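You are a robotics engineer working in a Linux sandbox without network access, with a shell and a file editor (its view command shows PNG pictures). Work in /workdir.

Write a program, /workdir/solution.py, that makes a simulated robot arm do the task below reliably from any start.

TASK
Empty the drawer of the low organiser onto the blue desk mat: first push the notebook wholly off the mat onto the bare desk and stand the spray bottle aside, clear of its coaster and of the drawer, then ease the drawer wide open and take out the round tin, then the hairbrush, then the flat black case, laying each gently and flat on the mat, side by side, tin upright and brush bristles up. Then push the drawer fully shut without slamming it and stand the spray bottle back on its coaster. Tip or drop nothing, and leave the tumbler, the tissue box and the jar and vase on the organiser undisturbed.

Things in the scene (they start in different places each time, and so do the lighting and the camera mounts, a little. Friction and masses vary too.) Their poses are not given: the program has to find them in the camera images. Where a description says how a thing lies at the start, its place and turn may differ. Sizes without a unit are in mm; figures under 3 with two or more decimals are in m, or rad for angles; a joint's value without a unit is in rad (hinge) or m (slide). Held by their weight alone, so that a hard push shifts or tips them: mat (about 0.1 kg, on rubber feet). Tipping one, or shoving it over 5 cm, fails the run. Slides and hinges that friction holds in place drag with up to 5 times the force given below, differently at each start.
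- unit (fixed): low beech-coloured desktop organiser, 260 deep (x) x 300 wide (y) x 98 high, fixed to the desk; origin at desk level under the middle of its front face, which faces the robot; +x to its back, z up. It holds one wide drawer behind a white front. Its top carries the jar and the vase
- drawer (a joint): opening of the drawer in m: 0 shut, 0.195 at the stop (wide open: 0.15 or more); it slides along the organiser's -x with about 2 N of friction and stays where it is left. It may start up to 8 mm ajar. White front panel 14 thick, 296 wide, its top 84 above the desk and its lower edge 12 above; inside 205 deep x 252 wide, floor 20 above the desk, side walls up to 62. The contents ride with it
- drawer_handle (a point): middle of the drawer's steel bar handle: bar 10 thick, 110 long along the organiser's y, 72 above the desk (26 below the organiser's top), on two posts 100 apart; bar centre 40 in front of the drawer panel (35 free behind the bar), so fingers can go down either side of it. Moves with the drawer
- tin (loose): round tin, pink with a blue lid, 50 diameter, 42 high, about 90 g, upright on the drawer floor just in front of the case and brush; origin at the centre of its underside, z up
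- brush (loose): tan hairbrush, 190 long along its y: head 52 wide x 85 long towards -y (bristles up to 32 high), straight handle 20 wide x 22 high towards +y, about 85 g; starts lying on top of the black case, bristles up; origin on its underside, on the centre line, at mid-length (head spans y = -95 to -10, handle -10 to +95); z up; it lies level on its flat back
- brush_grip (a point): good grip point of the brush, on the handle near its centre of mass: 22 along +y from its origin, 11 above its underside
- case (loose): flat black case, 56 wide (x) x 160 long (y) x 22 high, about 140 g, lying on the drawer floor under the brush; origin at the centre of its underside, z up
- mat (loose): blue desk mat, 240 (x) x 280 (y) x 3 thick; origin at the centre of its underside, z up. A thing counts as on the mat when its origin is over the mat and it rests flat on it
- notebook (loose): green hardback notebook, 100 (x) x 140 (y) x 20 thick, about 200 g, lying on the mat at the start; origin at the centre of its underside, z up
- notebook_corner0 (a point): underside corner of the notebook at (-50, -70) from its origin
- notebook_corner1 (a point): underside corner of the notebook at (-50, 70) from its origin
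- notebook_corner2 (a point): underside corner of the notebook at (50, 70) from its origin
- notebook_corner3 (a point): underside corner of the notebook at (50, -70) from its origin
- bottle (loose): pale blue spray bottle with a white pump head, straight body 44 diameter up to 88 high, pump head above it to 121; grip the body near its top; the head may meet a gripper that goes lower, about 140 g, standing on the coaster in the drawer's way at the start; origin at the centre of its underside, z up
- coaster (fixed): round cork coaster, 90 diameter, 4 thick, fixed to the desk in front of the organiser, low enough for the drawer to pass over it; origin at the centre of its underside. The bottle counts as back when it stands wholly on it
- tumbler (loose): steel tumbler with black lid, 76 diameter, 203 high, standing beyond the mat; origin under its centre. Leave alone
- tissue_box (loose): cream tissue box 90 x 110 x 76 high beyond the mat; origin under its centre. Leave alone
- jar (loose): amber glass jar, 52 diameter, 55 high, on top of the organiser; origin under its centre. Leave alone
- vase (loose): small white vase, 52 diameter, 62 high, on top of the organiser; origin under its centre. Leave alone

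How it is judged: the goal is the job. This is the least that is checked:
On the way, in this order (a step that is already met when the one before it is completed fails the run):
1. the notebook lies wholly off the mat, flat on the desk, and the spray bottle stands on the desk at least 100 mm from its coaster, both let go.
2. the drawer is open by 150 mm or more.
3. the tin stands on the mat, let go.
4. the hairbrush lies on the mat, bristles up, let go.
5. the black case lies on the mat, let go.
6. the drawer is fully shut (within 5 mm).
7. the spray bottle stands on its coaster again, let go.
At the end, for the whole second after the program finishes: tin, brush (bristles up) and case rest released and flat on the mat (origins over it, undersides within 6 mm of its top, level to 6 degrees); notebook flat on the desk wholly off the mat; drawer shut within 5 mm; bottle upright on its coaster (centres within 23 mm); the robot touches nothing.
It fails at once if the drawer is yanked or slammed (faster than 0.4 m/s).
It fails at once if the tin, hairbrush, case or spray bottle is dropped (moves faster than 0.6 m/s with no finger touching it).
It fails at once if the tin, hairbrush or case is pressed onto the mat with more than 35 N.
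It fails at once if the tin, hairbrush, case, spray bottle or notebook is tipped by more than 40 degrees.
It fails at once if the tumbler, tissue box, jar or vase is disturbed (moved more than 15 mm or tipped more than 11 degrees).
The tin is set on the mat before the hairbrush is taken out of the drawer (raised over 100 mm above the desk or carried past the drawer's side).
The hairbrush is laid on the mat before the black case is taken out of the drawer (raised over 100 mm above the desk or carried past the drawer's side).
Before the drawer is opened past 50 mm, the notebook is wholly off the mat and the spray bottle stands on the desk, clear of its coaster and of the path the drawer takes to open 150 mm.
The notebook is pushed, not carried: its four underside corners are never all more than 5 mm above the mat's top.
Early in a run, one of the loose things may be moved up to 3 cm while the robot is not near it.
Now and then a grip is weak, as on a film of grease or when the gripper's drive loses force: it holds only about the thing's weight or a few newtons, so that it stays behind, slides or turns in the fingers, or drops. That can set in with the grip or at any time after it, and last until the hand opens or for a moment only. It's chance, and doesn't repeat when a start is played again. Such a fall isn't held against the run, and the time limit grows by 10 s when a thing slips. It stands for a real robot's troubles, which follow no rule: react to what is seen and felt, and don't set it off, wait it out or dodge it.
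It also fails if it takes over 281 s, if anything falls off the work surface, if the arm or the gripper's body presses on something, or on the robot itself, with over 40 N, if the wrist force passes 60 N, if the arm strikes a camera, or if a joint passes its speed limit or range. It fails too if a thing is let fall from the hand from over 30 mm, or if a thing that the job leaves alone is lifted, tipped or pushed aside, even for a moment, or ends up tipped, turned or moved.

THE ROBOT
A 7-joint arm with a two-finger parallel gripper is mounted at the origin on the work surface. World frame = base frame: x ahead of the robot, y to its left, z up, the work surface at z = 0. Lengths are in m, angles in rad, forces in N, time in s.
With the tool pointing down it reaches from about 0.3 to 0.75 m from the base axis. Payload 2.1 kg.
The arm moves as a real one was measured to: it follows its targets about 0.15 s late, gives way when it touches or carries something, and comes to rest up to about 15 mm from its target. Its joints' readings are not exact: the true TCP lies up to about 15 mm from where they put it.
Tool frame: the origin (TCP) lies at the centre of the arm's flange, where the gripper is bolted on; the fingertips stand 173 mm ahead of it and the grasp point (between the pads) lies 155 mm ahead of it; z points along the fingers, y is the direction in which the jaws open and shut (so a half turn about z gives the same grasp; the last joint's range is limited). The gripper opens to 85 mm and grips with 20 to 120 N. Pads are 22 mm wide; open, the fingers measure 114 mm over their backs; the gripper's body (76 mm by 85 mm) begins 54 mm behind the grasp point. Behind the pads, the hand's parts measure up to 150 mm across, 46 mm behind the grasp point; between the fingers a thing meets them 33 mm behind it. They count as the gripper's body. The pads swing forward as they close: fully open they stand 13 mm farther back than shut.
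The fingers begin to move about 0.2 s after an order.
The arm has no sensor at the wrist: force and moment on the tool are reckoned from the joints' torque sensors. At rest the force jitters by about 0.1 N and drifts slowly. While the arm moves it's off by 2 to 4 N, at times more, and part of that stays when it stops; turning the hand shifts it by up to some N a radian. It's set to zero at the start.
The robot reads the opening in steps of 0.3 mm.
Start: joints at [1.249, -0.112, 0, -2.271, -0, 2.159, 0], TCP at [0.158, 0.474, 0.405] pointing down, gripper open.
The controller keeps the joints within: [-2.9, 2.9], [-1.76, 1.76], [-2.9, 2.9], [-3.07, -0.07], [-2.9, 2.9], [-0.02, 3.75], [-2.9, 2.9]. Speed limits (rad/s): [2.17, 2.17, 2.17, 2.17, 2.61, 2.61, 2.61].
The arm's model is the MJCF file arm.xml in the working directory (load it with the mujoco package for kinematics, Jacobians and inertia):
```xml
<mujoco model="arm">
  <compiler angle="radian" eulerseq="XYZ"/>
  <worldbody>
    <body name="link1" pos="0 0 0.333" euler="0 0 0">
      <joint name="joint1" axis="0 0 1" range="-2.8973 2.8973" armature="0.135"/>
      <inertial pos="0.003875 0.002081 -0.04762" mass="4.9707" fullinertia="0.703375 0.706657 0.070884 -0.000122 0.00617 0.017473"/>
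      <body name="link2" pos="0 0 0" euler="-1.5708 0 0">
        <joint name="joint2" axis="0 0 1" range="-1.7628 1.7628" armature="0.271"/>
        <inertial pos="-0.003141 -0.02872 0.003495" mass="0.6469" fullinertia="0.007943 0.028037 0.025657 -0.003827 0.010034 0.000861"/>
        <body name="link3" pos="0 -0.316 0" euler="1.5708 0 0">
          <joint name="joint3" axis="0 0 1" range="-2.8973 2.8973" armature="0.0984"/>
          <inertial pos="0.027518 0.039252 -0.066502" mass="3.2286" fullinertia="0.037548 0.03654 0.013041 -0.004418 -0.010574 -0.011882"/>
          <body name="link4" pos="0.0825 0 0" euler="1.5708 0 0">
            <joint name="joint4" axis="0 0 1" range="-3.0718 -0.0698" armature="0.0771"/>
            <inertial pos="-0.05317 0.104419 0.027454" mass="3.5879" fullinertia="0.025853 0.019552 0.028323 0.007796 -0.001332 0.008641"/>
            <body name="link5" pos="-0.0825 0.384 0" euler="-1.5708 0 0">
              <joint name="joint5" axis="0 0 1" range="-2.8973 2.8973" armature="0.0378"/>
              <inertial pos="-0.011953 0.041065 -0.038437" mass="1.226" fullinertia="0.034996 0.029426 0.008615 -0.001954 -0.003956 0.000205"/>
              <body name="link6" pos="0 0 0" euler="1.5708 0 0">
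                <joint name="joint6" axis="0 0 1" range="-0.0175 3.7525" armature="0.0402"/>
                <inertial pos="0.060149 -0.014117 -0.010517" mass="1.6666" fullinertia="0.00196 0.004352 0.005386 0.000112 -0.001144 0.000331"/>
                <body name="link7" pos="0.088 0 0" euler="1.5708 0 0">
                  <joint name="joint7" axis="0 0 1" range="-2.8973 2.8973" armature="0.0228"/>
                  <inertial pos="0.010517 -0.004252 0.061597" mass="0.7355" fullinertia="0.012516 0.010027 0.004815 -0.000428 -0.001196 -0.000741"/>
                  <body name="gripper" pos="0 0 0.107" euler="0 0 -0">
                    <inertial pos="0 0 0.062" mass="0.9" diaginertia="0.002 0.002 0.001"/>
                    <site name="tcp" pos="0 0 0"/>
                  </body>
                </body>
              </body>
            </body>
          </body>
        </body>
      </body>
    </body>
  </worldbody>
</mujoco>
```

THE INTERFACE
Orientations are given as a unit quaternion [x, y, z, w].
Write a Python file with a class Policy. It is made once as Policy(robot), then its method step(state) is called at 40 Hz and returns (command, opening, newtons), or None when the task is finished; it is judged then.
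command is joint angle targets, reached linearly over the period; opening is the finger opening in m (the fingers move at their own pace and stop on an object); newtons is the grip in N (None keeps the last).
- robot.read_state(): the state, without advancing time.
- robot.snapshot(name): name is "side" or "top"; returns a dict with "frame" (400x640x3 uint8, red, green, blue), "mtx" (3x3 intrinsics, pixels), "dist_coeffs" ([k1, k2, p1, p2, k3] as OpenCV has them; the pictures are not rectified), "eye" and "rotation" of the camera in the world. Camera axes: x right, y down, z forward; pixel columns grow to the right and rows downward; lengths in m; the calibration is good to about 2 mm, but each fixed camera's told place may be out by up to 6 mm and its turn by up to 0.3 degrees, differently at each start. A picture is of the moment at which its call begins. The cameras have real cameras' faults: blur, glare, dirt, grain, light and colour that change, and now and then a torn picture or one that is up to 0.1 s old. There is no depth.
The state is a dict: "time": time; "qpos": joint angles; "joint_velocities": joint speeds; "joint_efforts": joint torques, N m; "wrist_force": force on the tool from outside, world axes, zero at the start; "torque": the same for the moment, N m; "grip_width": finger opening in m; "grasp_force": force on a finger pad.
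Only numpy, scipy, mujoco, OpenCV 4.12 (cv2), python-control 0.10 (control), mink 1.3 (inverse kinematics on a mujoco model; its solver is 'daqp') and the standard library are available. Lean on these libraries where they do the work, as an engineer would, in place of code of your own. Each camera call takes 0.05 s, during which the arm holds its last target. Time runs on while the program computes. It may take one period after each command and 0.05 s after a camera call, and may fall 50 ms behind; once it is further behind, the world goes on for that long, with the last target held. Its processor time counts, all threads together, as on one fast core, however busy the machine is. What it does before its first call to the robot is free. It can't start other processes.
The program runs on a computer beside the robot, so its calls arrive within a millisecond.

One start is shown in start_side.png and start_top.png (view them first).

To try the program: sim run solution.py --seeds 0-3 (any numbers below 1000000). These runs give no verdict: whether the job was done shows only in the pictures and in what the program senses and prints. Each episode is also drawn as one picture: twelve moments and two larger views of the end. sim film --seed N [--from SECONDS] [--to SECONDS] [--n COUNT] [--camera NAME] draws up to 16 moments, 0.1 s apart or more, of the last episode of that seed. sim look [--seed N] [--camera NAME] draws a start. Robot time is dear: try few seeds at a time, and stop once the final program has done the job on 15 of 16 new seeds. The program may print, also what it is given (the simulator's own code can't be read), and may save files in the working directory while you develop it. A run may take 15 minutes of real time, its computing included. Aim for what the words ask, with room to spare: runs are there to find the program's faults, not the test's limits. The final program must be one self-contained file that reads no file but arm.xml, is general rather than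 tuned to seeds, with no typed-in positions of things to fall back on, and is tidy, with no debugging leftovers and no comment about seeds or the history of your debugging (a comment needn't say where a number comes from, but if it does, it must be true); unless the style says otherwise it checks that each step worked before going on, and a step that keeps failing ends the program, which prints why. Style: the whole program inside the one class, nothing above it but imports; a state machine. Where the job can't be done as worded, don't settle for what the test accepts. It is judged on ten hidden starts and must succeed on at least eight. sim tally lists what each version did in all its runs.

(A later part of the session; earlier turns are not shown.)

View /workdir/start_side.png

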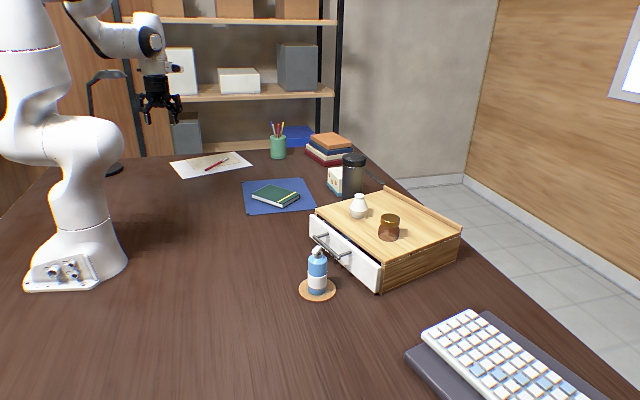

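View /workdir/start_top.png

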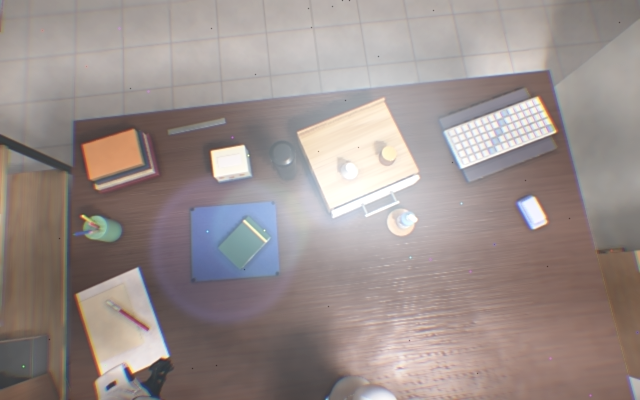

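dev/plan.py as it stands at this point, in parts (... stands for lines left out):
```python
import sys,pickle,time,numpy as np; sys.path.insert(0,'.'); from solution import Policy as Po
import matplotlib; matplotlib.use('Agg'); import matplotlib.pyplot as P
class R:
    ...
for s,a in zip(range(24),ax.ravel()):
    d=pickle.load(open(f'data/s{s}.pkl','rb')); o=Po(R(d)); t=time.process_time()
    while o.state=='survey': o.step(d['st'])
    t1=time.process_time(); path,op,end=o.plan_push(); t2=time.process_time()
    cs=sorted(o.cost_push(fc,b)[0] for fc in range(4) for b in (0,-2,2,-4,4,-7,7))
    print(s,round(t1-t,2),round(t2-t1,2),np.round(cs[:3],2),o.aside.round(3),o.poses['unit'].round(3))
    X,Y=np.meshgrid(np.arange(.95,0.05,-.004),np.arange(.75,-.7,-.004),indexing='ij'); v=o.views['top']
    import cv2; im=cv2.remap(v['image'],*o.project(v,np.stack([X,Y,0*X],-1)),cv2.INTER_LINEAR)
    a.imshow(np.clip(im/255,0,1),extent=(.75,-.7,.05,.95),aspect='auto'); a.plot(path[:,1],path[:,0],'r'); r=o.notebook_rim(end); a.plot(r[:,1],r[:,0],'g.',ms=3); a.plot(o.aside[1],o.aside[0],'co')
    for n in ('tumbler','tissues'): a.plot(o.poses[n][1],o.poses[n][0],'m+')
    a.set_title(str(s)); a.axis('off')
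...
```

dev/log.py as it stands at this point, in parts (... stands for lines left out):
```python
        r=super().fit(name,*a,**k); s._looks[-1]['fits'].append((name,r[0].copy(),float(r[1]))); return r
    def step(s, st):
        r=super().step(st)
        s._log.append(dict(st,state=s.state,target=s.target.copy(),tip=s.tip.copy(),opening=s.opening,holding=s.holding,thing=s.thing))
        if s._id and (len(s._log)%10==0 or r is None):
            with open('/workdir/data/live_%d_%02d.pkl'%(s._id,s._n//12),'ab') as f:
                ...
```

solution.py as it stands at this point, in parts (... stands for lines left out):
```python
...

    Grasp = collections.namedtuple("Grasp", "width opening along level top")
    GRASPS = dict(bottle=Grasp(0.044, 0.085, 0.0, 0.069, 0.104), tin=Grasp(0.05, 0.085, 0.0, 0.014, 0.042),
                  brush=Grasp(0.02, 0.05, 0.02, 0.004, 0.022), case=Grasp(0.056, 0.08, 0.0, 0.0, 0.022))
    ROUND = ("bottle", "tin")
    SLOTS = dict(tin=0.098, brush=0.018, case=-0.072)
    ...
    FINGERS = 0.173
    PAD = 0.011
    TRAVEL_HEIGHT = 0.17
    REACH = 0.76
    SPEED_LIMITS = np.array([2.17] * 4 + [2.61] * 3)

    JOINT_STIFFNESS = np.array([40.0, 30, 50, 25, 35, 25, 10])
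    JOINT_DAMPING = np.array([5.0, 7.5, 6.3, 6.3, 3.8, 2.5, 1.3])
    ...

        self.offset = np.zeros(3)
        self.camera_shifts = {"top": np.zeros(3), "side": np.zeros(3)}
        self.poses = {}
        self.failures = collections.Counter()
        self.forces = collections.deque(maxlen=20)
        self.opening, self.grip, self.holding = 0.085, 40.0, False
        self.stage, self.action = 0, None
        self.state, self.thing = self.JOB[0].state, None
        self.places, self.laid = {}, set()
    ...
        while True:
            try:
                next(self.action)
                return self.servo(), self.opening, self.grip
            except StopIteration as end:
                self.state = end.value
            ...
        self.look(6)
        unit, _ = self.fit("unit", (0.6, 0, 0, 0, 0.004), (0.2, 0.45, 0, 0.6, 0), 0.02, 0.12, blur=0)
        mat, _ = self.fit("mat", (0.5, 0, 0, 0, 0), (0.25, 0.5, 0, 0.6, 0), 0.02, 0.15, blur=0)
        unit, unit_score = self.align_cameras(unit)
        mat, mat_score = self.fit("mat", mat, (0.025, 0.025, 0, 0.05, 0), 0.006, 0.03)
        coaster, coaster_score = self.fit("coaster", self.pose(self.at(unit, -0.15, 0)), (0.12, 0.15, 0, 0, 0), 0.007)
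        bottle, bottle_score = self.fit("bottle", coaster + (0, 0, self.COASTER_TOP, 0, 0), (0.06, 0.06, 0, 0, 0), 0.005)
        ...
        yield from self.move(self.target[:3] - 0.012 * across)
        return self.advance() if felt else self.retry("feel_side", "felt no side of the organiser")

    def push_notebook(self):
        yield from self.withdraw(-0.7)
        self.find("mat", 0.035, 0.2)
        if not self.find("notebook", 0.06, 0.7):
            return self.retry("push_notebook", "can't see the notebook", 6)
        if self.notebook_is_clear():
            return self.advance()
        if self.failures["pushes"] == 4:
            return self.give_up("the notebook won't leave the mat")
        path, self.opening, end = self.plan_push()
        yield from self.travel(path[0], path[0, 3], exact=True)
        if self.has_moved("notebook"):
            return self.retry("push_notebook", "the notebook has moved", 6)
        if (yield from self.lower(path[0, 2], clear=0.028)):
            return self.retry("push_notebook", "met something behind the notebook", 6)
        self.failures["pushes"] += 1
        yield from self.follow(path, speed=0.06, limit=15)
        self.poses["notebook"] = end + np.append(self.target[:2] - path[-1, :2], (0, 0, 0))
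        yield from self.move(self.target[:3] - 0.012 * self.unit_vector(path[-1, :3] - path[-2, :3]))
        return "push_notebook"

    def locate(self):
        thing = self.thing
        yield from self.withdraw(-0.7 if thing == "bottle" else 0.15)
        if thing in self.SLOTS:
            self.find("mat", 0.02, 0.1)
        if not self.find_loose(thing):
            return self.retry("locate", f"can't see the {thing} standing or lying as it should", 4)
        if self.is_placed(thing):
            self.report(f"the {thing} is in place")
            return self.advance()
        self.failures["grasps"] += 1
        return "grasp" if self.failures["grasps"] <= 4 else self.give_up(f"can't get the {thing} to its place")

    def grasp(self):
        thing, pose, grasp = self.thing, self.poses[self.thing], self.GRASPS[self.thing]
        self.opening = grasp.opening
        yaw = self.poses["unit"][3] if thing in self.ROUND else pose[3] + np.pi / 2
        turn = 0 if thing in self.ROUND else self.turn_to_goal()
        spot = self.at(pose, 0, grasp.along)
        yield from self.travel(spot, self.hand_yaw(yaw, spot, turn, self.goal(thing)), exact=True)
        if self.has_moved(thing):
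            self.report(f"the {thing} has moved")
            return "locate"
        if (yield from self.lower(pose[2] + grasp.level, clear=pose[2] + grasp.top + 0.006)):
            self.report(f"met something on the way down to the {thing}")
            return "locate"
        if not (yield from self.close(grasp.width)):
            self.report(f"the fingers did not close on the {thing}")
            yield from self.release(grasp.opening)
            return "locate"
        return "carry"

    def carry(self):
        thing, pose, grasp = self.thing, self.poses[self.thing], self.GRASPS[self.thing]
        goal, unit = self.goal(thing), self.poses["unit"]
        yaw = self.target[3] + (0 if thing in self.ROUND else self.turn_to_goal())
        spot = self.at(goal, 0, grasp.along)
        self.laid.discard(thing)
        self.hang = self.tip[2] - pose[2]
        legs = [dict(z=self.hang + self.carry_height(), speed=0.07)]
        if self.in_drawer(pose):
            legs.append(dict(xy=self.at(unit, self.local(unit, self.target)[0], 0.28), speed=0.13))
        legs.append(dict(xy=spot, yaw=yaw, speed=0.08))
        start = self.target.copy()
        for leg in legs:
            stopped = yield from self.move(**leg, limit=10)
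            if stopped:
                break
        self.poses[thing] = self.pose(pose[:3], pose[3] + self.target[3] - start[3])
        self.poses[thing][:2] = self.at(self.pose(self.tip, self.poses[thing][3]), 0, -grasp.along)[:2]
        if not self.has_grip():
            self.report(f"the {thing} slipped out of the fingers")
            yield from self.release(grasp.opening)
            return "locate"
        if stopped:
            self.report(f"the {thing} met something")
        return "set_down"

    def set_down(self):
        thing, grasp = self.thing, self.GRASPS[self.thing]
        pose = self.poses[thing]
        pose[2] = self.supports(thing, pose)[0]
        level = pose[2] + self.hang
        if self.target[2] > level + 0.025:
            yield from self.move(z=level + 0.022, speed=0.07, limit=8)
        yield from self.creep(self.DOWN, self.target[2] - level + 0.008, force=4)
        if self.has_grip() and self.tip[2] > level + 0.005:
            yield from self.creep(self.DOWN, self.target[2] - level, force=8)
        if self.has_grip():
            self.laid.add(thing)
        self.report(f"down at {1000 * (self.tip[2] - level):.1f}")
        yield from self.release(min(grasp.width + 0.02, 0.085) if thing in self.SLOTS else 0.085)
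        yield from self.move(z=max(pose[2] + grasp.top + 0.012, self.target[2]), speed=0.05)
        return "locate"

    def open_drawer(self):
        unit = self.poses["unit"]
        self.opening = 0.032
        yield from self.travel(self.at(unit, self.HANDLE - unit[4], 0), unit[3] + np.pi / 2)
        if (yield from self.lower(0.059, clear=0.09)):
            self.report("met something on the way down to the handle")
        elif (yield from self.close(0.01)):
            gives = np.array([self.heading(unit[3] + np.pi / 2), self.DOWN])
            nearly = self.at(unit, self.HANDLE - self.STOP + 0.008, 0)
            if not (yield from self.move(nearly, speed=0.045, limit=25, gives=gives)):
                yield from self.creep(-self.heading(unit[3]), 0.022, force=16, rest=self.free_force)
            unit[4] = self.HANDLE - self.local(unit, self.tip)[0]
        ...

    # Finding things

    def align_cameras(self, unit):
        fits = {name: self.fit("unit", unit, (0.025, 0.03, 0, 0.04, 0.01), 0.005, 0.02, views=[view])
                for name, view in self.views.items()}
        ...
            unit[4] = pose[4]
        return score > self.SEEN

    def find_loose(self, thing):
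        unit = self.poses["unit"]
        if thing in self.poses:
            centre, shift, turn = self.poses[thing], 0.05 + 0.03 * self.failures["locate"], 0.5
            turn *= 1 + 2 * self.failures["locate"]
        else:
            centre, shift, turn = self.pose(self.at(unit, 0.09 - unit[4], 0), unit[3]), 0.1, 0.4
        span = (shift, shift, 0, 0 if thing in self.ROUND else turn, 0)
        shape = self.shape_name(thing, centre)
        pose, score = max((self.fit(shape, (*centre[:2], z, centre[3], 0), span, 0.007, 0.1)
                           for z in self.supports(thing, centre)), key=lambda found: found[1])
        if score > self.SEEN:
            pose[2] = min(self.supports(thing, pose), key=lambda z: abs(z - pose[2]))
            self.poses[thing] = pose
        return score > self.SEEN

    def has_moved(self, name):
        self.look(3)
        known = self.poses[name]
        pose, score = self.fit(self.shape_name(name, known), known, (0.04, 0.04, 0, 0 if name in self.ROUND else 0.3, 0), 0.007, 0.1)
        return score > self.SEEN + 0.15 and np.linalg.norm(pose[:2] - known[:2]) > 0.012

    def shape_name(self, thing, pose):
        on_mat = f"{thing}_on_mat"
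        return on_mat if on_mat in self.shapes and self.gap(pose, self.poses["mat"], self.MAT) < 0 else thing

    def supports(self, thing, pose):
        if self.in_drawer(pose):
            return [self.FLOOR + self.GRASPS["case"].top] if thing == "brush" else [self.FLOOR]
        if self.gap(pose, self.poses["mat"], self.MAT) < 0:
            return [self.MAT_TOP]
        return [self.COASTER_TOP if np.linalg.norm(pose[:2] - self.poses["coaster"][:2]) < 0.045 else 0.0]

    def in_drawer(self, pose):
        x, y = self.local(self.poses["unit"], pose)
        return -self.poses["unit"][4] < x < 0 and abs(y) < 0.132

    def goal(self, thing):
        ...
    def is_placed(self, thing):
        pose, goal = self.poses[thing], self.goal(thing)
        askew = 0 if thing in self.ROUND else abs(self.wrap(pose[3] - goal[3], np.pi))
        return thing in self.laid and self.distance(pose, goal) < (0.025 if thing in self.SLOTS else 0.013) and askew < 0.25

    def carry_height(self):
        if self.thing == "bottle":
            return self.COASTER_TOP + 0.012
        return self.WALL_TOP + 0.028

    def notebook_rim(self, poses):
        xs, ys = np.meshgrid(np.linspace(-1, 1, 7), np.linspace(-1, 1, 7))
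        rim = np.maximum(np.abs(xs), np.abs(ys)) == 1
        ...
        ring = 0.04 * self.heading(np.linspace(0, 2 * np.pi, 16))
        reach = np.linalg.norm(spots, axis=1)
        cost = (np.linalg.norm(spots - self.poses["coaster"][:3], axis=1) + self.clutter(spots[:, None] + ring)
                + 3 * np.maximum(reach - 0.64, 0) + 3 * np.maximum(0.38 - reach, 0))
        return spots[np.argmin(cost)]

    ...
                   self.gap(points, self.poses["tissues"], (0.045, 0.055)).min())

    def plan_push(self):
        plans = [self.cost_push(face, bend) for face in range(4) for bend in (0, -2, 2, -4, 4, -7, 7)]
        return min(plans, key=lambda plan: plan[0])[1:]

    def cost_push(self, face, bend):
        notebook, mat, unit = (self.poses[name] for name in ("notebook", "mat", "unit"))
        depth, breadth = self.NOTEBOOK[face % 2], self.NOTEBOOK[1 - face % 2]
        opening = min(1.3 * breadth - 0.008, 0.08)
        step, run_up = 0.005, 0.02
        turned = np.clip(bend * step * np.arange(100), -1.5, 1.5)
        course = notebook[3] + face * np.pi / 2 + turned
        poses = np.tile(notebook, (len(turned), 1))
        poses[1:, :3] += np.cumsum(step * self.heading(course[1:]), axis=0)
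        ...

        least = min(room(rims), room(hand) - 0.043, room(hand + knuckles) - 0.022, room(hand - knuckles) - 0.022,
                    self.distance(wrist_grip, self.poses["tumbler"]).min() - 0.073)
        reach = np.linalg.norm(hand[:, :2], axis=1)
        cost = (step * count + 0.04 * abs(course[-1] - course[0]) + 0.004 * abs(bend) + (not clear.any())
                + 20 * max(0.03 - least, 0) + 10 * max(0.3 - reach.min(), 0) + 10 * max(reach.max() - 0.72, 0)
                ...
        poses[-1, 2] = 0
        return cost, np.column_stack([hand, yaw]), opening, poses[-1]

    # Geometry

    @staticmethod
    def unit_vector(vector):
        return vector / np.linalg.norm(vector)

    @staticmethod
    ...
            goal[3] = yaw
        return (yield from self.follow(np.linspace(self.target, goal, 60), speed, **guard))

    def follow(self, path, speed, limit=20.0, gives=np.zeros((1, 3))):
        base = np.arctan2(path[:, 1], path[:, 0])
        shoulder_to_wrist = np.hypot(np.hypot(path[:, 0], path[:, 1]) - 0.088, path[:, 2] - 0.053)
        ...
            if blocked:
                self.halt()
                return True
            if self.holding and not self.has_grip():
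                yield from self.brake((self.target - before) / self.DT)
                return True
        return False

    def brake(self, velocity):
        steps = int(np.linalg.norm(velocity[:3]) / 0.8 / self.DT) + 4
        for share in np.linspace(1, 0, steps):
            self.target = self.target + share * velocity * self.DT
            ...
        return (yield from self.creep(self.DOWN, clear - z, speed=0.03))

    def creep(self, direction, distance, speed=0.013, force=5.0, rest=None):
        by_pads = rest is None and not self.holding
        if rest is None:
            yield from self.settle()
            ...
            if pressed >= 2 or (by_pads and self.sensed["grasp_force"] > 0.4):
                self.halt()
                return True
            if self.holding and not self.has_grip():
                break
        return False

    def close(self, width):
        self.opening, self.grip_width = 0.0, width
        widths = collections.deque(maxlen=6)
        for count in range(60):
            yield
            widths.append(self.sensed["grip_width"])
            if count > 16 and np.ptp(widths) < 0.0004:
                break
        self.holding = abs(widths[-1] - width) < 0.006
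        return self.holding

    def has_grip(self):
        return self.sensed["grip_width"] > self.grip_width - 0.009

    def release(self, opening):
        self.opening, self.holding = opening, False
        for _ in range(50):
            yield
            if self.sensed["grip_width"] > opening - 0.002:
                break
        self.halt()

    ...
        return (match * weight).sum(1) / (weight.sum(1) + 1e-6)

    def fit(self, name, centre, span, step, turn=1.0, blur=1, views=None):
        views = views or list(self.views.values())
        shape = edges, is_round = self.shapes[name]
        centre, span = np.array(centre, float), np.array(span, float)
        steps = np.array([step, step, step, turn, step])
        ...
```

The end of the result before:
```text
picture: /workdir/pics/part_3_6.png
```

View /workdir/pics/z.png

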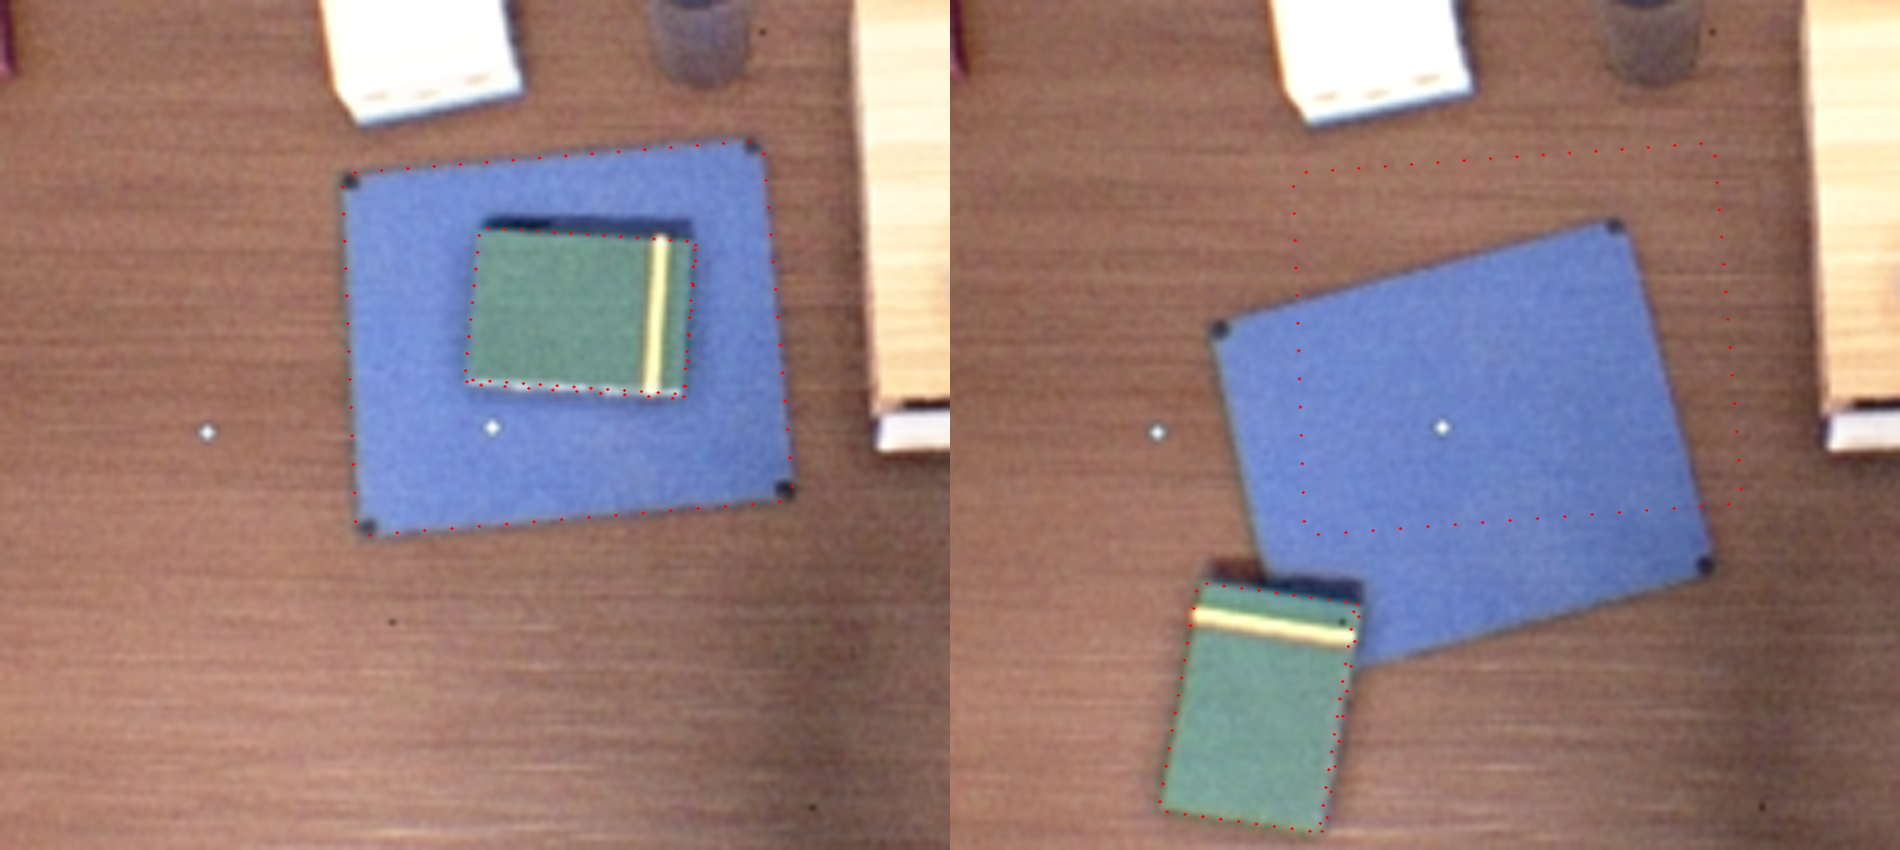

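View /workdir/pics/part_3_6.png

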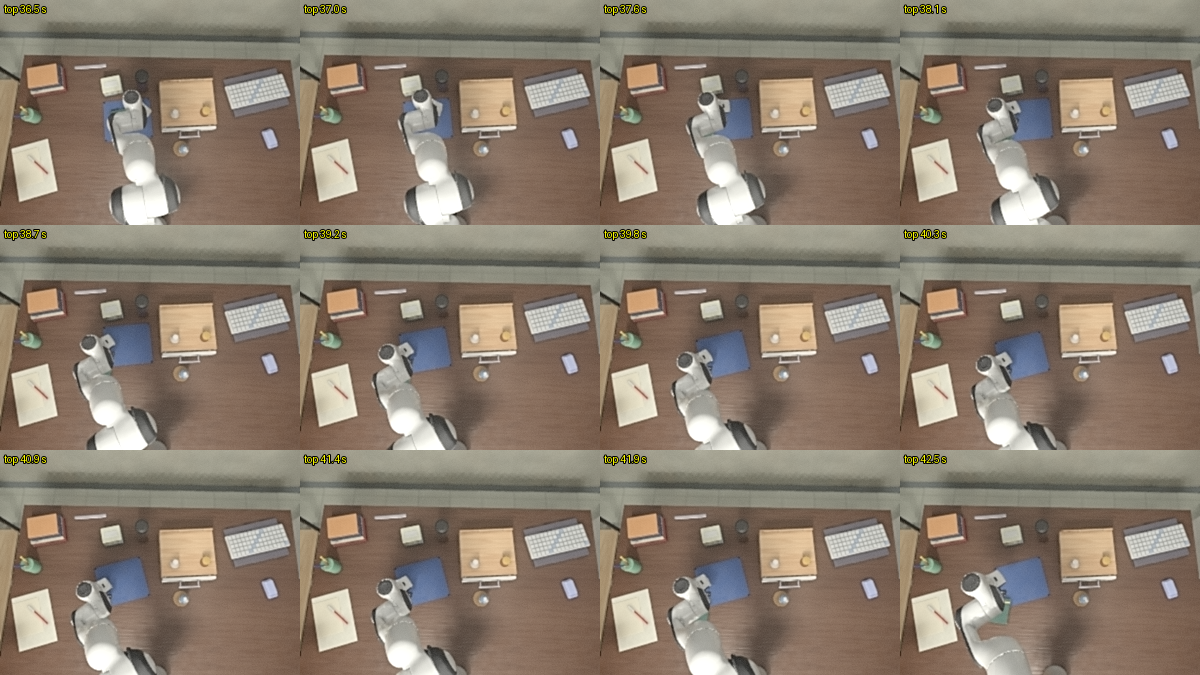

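```bash
cd /workdir; cat > dev/edit3.py <<'E'
exec(open('dev/ed.py').read())
rep('brush=Grasp(0.02, 0.05, 0.02,','brush=Grasp(0.02, 0.05, 0.014,')
rep('self.opening, self.grip, self.holding = 0.085, 40.0, False','self.opening, self.held_width = 0.085, None')
rep('self.opening, self.grip\n','self.opening, self.GRIP\n')
rep('    REACH = 0.76\n','    REACH = 0.76\n    GRIP = 40.0\n')
between('        unit, unit_score = self.align_cameras(unit)','        mat, mat_score','''        unit, unit_score = self.align_cameras(unit, mat)
''')
between('    def push_notebook','    def open_drawer','''    def push_notebook(self):
        yield from self.withdraw(-0.7)
        if not (self.find("mat", 0.07, 0.25) and self.find("notebook", 0.07, 0.7)):
            return self.retry("push_notebook", "can't see the mat and the notebook", 6)
        if self.notebook_is_clear():
            return self.advance()
        if self.failures["pushes"] == 4:
            return self.give_up("the notebook won't leave the mat")
        path, self.opening, notebook_path = self.plan_push()
        yield from self.travel(path[0], path[0, 3], exact=True)
        if self.has_moved("notebook"):
            return self.retry("push_notebook", "the notebook has moved", 6)
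        if (yield from self.lower(path[0, 2], clear=0.028)):
            return self.retry("push_notebook", "met something behind the notebook", 6)
        self.failures["pushes"] += 1
        loads = []

        def snagged():
            if self.sensed["grasp_force"] > 0.1:
                loads.append(self.sensed["grasp_force"])
            return len(loads) > 20 and min(loads[-8:]) > np.median(loads[:20]) + 0.4

        if (yield from self.follow(path, speed=0.05, limit=15, until=snagged)):
            self.report("the notebook caught on something")
        reached = np.argmin(self.distance(path, self.tip))
        self.poses["notebook"] = notebook_path[reached]
        back = path[reached, :3] - notebook_path[reached, :3]
        yield from self.move(self.target[:3] + 0.012 * back / np.linalg.norm(back))
        return "push_notebook"

    def locate(self):
        thing = self.thing
        yield from self.withdraw(-0.7 if thing == "bottle" else 0.15)
        if thing in self.SLOTS:
            self.find("mat", 0.02, 0.1)
        if not self.find_loose(thing):
            if thing in self.laid and self.failures["locate"] == 2:
                self.report(f"the {thing} is hidden from the cameras, but was felt to come down in its place")
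                return self.advance()
            return self.retry("locate", f"can't see the {thing} standing or lying as it should", 5)
        if self.is_placed(thing):
            self.report(f"the {thing} is in place")
            return self.advance()
        self.laid.discard(thing)
        self.failures["grasps"] += 1
        return "grasp" if self.failures["grasps"] <= 5 else self.give_up(f"can't get the {thing} to its place")

    def grasp(self):
        thing, pose, grasp = self.thing, self.poses[self.thing], self.GRASPS[self.thing]
        self.opening = grasp.opening
        spot = self.at(pose, 0, grasp.along)
        yield from self.travel(spot, self.grasp_yaw(spot), exact=True)
        if self.has_moved(thing):
            self.report(f"the {thing} has moved")
            return "locate"
        if (yield from self.lower(pose[2] + grasp.level, clear=pose[2] + grasp.top + 0.006)):
            self.report(f"met something on the way down to the {thing}")
            return "locate"
        if not (yield from self.close(grasp.width)):
            self.report(f"the fingers have no firm hold on the {thing}")
            return "let_go"
        self.hang = self.tip[2] - pose[2]
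        return "carry"

    def carry(self):
        thing, pose, yaw = self.thing, self.poses[self.thing], self.target[3]
        stopped = False
        for leg in self.plan_carry():
            stopped = yield from self.move(**leg, limit=10)
            if stopped:
                break
        pose[3] += self.target[3] - yaw
        pose[:2] = self.at(self.pose(self.tip, pose[3]), 0, -self.GRASPS[thing].along)[:2]
        if self.grip_is_lost():
            self.report(f"the {thing} slipped out of the fingers")
            return "let_go"
        if stopped:
            self.report(f"the {thing} is slipping" if self.grip_is_weak() else f"the {thing} met something")
        return "set_down"

    def set_down(self):
        thing, pose = self.thing, self.poses[self.thing]
        pose[2] = self.supports(thing, pose)[0]
        level = pose[2] + self.hang
        if self.target[2] > level + 0.03:
            yield from self.move(z=level + 0.026, speed=0.07, limit=8, until=self.grip_is_lost)
        yield from self.settle()
        rest = self.force()
        beyond = 0.002 if self.grip_is_weak() else 0.007
        touched = yield from self.creep(self.DOWN, self.target[2] - level + beyond, force=4, rest=rest)
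        if touched and self.tip[2] > level + 0.006:
            self.report(f"the {thing} has shifted in the fingers")
            yield from self.creep(self.DOWN, self.target[2] - level, force=12, rest=rest)
        if touched and abs(self.tip[2] - level) < 0.006 and self.distance(pose, self.goal(thing)) < 0.005:
            self.laid.add(thing)
        self.report(f"down at {1000 * (self.tip[2] - level):.1f}")
        return "let_go"

    def let_go(self):
        grasp = self.GRASPS[self.thing]
        yield from self.release(grasp.opening if self.thing in self.ROUND else grasp.width + 0.02)
        yield from self.move(z=self.target[2] + 0.03, speed=0.05)
        return "locate"

''')
rep('limit=25, gives=gives)):','limit=25, gives=gives, until=self.grip_is_lost)):')
between('    def align_cameras','    def find(','''    def align_cameras(self, unit, mat):
        def panel(pose):
            return self.at(pose, -pose[4], 0)

        units, mats = {}, {}
        for name, view in self.views.items():
            units[name] = self.fit("unit", unit, (0.025, 0.03, 0, 0.04, 0.01), 0.005, 0.02, views=[view])
            mats[name] = self.fit("mat", mat, (0.025, 0.03, 0, 0.05, 0), 0.006, 0.03, views=[view])
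        leader, other = ("top", "side") if units["top"][1] > min(0.75, units["side"][1]) else ("side", "top")
        for fits in (units, mats):
            if min(fits[leader][1], fits[other][1]) > self.SEEN:
                shift = panel(fits[leader][0]) - panel(fits[other][0])
                self.camera_shifts[other] += shift
                self.views[other]["eye"] += shift
                break
        else:
            self.doubted = other
        unit, score = units[leader]
        ajar = np.clip(unit[4], 0.002, 0.006)
        unit[:3], unit[4] = self.at(unit, ajar - unit[4], 0), ajar
        return unit, score

''')
rep('        self.poses = {}\n','        self.poses, self.doubted = {}, None\n')
rep('''        views = views or list(self.views.values())
''','''        views = views or [view for camera, view in self.views.items() if camera != self.doubted]
''')
between('    def find_loose','    def has_moved','''    def find_loose(self, thing):
        unit, misses = self.poses["unit"], self.failures["locate"]
        if thing in self.laid:
            centre, shift, turn = self.poses[thing], 0.03, 0.3
        elif thing in self.poses:
            centre, shift, turn = self.poses[thing], 0.06 + 0.03 * misses, 0.6 + 0.8 * misses
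        else:
            centre, shift, turn = self.pose(self.at(unit, 0.09 - unit[4], 0), unit[3]), 0.09, 0.4
        turn *= thing not in self.ROUND

        def best_fit(guess, span, views):
            fits = [self.fit(self.shape_name(thing, guess), (*guess[:2], z, guess[3], 0), span, 0.007, 0.1, views=views)
                    for z in self.supports(thing, guess)]
            return max(fits, key=lambda fit: fit[1] + 0.1 * (fit is fits[0]))

        for views in (None, *([view] for view in self.views.values())):
            pose, score = best_fit(centre, (shift, shift, 0, turn, 0), views)
            if pose[2] not in self.supports(thing, pose) or self.shape_name(thing, pose) != self.shape_name(thing, centre):
                pose, score = best_fit(pose, (0.015, 0.015, 0, min(turn, 0.1), 0), views)
            if score > self.SEEN + 0.1:
                self.poses[thing] = pose
                return True
        return False

''')
between('    def supports','    def in_drawer','''    def supports(self, thing, pose):
        if self.in_drawer(pose):
            return [self.FLOOR + self.GRASPS["case"].top, self.FLOOR] if thing == "brush" else [self.FLOOR]
        if self.gap(pose, self.poses["mat"], self.MAT) < 0:
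            return [self.MAT_TOP]
        if self.gap(pose, self.poses["notebook"], self.NOTEBOOK) < 0:
            return [0.02]
        return [self.COASTER_TOP if self.distance(pose, self.poses["coaster"]) < 0.045 else 0.0]

''')
rep('''        return thing in self.laid and self.distance(pose, goal) < (0.025 if thing in self.SLOTS else 0.013) and askew < 0.25
''','''        slack = 0.022 if thing in self.laid and thing in self.SLOTS else 0.012
        return self.distance(pose, goal) < slack and askew < 0.2
''')
between('    def carry_height','    def notebook_rim','''    def grasp_yaw(self, spot):
        thing, pose, unit = self.thing, self.poses[self.thing], self.poses["unit"]
        goal = self.goal(thing)
        if thing not in self.ROUND:
            return self.hand_yaw(pose[3] + np.pi / 2, spot, self.turn_to_goal(), goal)
        x, y = self.local(unit, pose)
        if thing == "bottle" and x < -0.16:
            return self.hand_yaw(self.bearing(pose, goal), spot, 0, goal)
        beside_drawer = thing == "tin" and 0.132 < abs(y) < 0.235
        return self.hand_yaw(unit[3] + beside_drawer * np.pi / 2, spot, 0, goal)

    def plan_carry(self):
        thing, pose, unit = self.thing, self.poses[self.thing], self.poses["unit"]
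        goal = self.goal(thing)
        spot = self.at(goal, 0, self.GRASPS[thing].along)
        if thing == "bottle":
            legs = [dict(z=self.hang + 0.026, speed=0.03),
                    dict(yaw=self.hand_yaw(self.bearing(pose, goal), pose, 0, goal)), dict(xy=spot, speed=0.06)]
            if self.places[thing] == "coaster":
                legs.append(dict(yaw=self.hand_yaw(unit[3], goal)))
            return [dict(leg, until=self.grip_is_weak) for leg in legs]
        legs = [dict(z=self.hang + self.WALL_TOP + 0.028, speed=0.07, until=self.grip_is_weak)]
        if self.in_drawer(pose):
            legs.append(dict(xy=self.at(unit, self.local(unit, self.target)[0], 0.28), speed=0.13,
                             until=self.grip_is_lost))
        turn = 0 if thing in self.ROUND else self.turn_to_goal()
        return legs + [dict(xy=spot, yaw=self.target[3] + turn, speed=0.08, until=self.grip_is_lost)]

''')
between('        plans = [self.cost_push','        return min(plans','''        bends = [(0, 0)] + [(sign * bend, turn) for sign in (-1, 1) for bend in (2, 4, 7)
                            for turn in (0.2, 0.4, 0.7, 1.0, 1.5)]
        plans = [self.cost_push(face, *bend) for face in range(4) for bend in bends]
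''')
rep('def cost_push(self, face, bend):','def cost_push(self, face, bend, most_turn):')
rep('-1.5, 1.5)\n        course','-most_turn, most_turn)\n        course')
between('        reach = np.linalg.norm(hand','    # Geometry','''        feet = np.array([self.at(mat, x, y) for x in (-0.114, 0.114) for y in (-0.134, 0.134)])
        foot_gaps = np.array([self.gap(feet, pose, self.NOTEBOOK).min() for pose in poses[2::3]])
        reach = self.distance(hand, np.zeros(2))
        under_carry = -self.gap(rims[-1], self.pose(self.at(unit, -0.08, 0.24), unit[3]), (0.11, 0.09)).min()
        cost = (step * count + 0.04 * abs(course[-1] - course[0]) + 0.004 * abs(bend) + 5 * (not clear.any())
                + 20 * max(0.03 - least, 0) + 10 * max(0.3 - reach.min(), 0) + 10 * max(reach.max() - 0.73, 0)
                + 15 * max(0.03 - foot_gaps.min(), 0) + np.maximum(0.03 - foot_gaps, 0).sum() + 1.5 * max(under_carry, 0)
                + 3 * max(self.local(mat, hand)[:, 0].max() - self.MAT[0], 0) + 2 * self.clutter(rims[-1:])[0])
        self.debug = (least, foot_gaps.min(), foot_gaps[0])
        poses[-1, 2] = 0
        return cost, np.column_stack([hand, yaw]), opening, np.vstack([[notebook] * (len(hand) - count), poses])

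''')
rep('''    def unit_vector(vector):
        return vector / np.linalg.norm(vector)''','''    def bearing(start, end):
        return np.arctan2(end[1] - start[1], end[0] - start[0])''')
rep('gives=np.zeros((1, 3))):','gives=np.zeros((1, 3)), until=None):')
rep('''            if self.holding and not self.has_grip():
                yield from self.brake''','''            if until and until():
                yield from self.brake''')
rep('/ 0.8 / self.DT) + 4','/ 1.0 / self.DT) + 2')
rep('by_pads = rest is None and not self.holding','by_pads = rest is None')
rep('''            if self.holding and not self.has_grip():
                break''','''            if self.held_width and self.grip_is_lost():
                break''')
between('    def close(','        for _ in range(50)','''    def close(self, width):
        self.opening = max(width - 0.008, 0)
        widths = collections.deque(maxlen=6)
        for count in range(60):
            yield
            widths.append(self.sensed["grip_width"])
            if count > 16 and np.ptp(widths) < 0.0004:
                break
        self.held_width = widths[-1]
        return abs(widths[-1] - width) < 0.005 and not self.grip_is_weak()

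    def grip_is_weak(self):
        return self.sensed["grasp_force"] < 0.5 * self.GRIP or abs(self.sensed["grip_width"] - self.held_width) > 0.002

    def grip_is_lost(self):
        return self.sensed["grip_width"] < self.held_width - 0.004 and self.sensed["grasp_force"] < 0.5

    def release(self, opening):
        self.opening, self.held_width = opening, None
''')
rep('''                + 3 * np.maximum(reach - 0.64, 0) + 3 * np.maximum(0.38 - reach, 0))''','''                + 3 * np.maximum(reach - 0.66, 0) + 3 * np.maximum(0.38 - reach, 0))''')
save()
E
python3 dev/edit3.py; sed -i 's/holding=s.holding/holding=s.held_width/' dev/log.py
python3 - <<'E'
s=open('/workdir/dev/plan.py').read()
s=s.replace("path,op,end=o.plan_push()","path,op,ends=o.plan_push(); end=ends[-1]")
s=s.replace("    cs=sorted(o.cost_push(fc,b)[0] for fc in range(4) for b in (0,-2,2,-4,4,-7,7))\n","    cs=min((o.cost_push(fc,b,t)[0],*o.debug,fc,b,t) for fc in range(4) for b in (0,-2,2,-4,4,-7,7) for t in (.2,.4,.7,1,1.5))\n").replace("np.round(cs[:3],2)","np.round(cs,3).tolist(),o.doubted,o.camera_shifts").replace(",o.aside.round(3),o.poses['unit'].round(3)","")
s=s.replace("a.plot(path[:,1]","[a.plot(*o.notebook_rim(e)[:,1::-1].T,'y.',ms=.6) for e in ends[::4]]; a.set_xlim(.7,-.15); a.plot(path[:,1]").replace("import sys,","import numpy; numpy.set_printoptions(precision=3,suppress=True); import sys,")
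open('/workdir/dev/plan.py','w').write(s)
E
OMP_NUM_THREADS=1 OPENBLAS_NUM_THREADS=1 python3 dev/plan.py
```

View /workdir/pics/z.png

```text
0 1.02 0.23 [0.321, 0.068, 0.043, 0.074, 2.0, 2.0, 0.2] None {'top': array([0., 0., 0.]), 'side': array([0.007, 0.004, 0.   ])}
1 0.96 0.24 [0.219, 0.117, 0.031, 0.045, 2.0, -4.0, 0.2] None {'top': array([0., 0., 0.]), 'side': array([-0.003,  0.02 ,  0.   ])}
2 0.98 0.24 [0.483, 0.078, 0.018, 0.031, 2.0, -7.0, 0.4] None {'top': array([0., 0., 0.]), 'side': array([ 0.002, -0.004,  0.   ])}
3 0.98 0.23 [0.205, 0.097, 0.05, 0.073, 2.0, 0.0, 0.2] None {'top': array([0., 0., 0.]), 'side': array([-0.001, -0.003,  0.   ])}
4 1.07 0.26 [0.248, 0.11, 0.056, 0.069, 3.0, -2.0, 0.2] None {'top': array([0., 0., 0.]), 'side': array([-0.002,  0.003,  0.   ])}
5 1.09 0.25 [0.234, 0.129, 0.052, 0.052, 2.0, 0.0, 0.2] None {'top': array([0., 0., 0.]), 'side': array([-0.003, -0.003,  0.   ])}
6 1.03 0.22 [0.496, 0.04, 0.033, 0.081, 1.0, 4.0, 1.0] None {'top': array([0., 0., 0.]), 'side': array([-0.004, -0.007,  0.   ])}
7 0.91 0.23 [0.259, 0.036, 0.034, 0.066, 2.0, -4.0, 0.2] None {'top': array([0., 0., 0.]), 'side': array([ 0.003, -0.005,  0.   ])}
8 1.08 0.25 [0.405, 0.055, 0.042, 0.042, 2.0, 2.0, 0.2] None {'top': array([0., 0., 0.]), 'side': array([0.002, 0.005, 0.   ])}
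9 1.04 0.26 [0.489, 0.057, 0.025, 0.088, 0.0, 2.0, 0.2] None {'top': array([0., 0., 0.]), 'side': array([0.011, 0.002, 0.   ])}
10 1.1 0.25 [0.297, 0.085, 0.042, 0.09, 1.0, 7.0, 0.7] None {'top': array([0., 0., 0.]), 'side': array([-0.003, -0.008,  0.   ])}
11 0.88 0.26 [0.286, 0.088, 0.037, 0.088, 2.0, -7.0, 0.4] top {'top': array([0., 0., 0.]), 'side': array([0., 0., 0.])}
12 1.09 0.25 [0.264, 0.04, 0.046, 0.07, 2.0, -4.0, 0.7] None {'top': array([0., 0., 0.]), 'side': array([ 0.005, -0.002,  0.   ])}
13 1.1 0.27 [0.293, 0.047, 0.054, 0.054, 3.0, -7.0, 0.4] None {'top': array([0., 0., 0.]), 'side': array([0.006, 0.   , 0.   ])}
14 1.01 0.25 [0.478, 0.029, 0.028, 0.065, 2.0, -2.0, 0.7] None {'top': array([0., 0., 0.]), 'side': array([0.003, 0.009, 0.   ])}
15 1.16 0.28 [0.213, 0.074, 0.037, 0.077, 2.0, 2.0, 0.4] None {'top': array([0., 0., 0.]), 'side': array([0.002, 0.005, 0.   ])}
16 1.04 0.23 [0.236, 0.085, 0.033, 0.046, 1.0, 2.0, 0.2] None {'top': array([0., 0., 0.]), 'side': array([-0.003, -0.003,  0.   ])}
17 1.05 0.24 [0.31, 0.096, 0.065, 0.078, 1.0, 7.0, 0.4] None {'top': array([0., 0., 0.]), 'side': array([-0.004,  0.008,  0.   ])}
18 1.03 0.25 [0.348, 0.069, 0.048, 0.071, 1.0, 0.0, 0.2] None {'top': array([0., 0., 0.]), 'side': array([-0.001, -0.006,  0.   ])}
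19 1.06 0.26 [0.456, 0.042, 0.035, 0.068, 2.0, -4.0, 1.0] None {'top': array([0., 0., 0.]), 'side': array([0.002, 0.005, 0.   ])}
20 1.0 0.24 [0.293, 0.193, 0.034, 0.093, 1.0, 2.0, 0.4] None {'top': array([0., 0., 0.]), 'side': array([0.   , 0.001, 0.   ])}
21 1.03 0.24 [0.284, 0.097, 0.031, 0.045, 2.0, 7.0, 0.4] None {'top': array([0., 0., 0.]), 'side': array([0.01 , 0.014, 0.   ])}
22 1.05 0.24 [0.222, 0.134, 0.037, 0.068, 2.0, -4.0, 0.4] None {'top': array([0., 0., 0.]), 'side': array([-0.003, -0.006,  0.   ])}
23 1.09 0.26 [0.478, 0.043, 0.023, 0.081, 2.0, 7.0, 1.0] None {'top': array([0., 0., 0.]), 'side': array([0.007, 0.002, 0.   ])}
```

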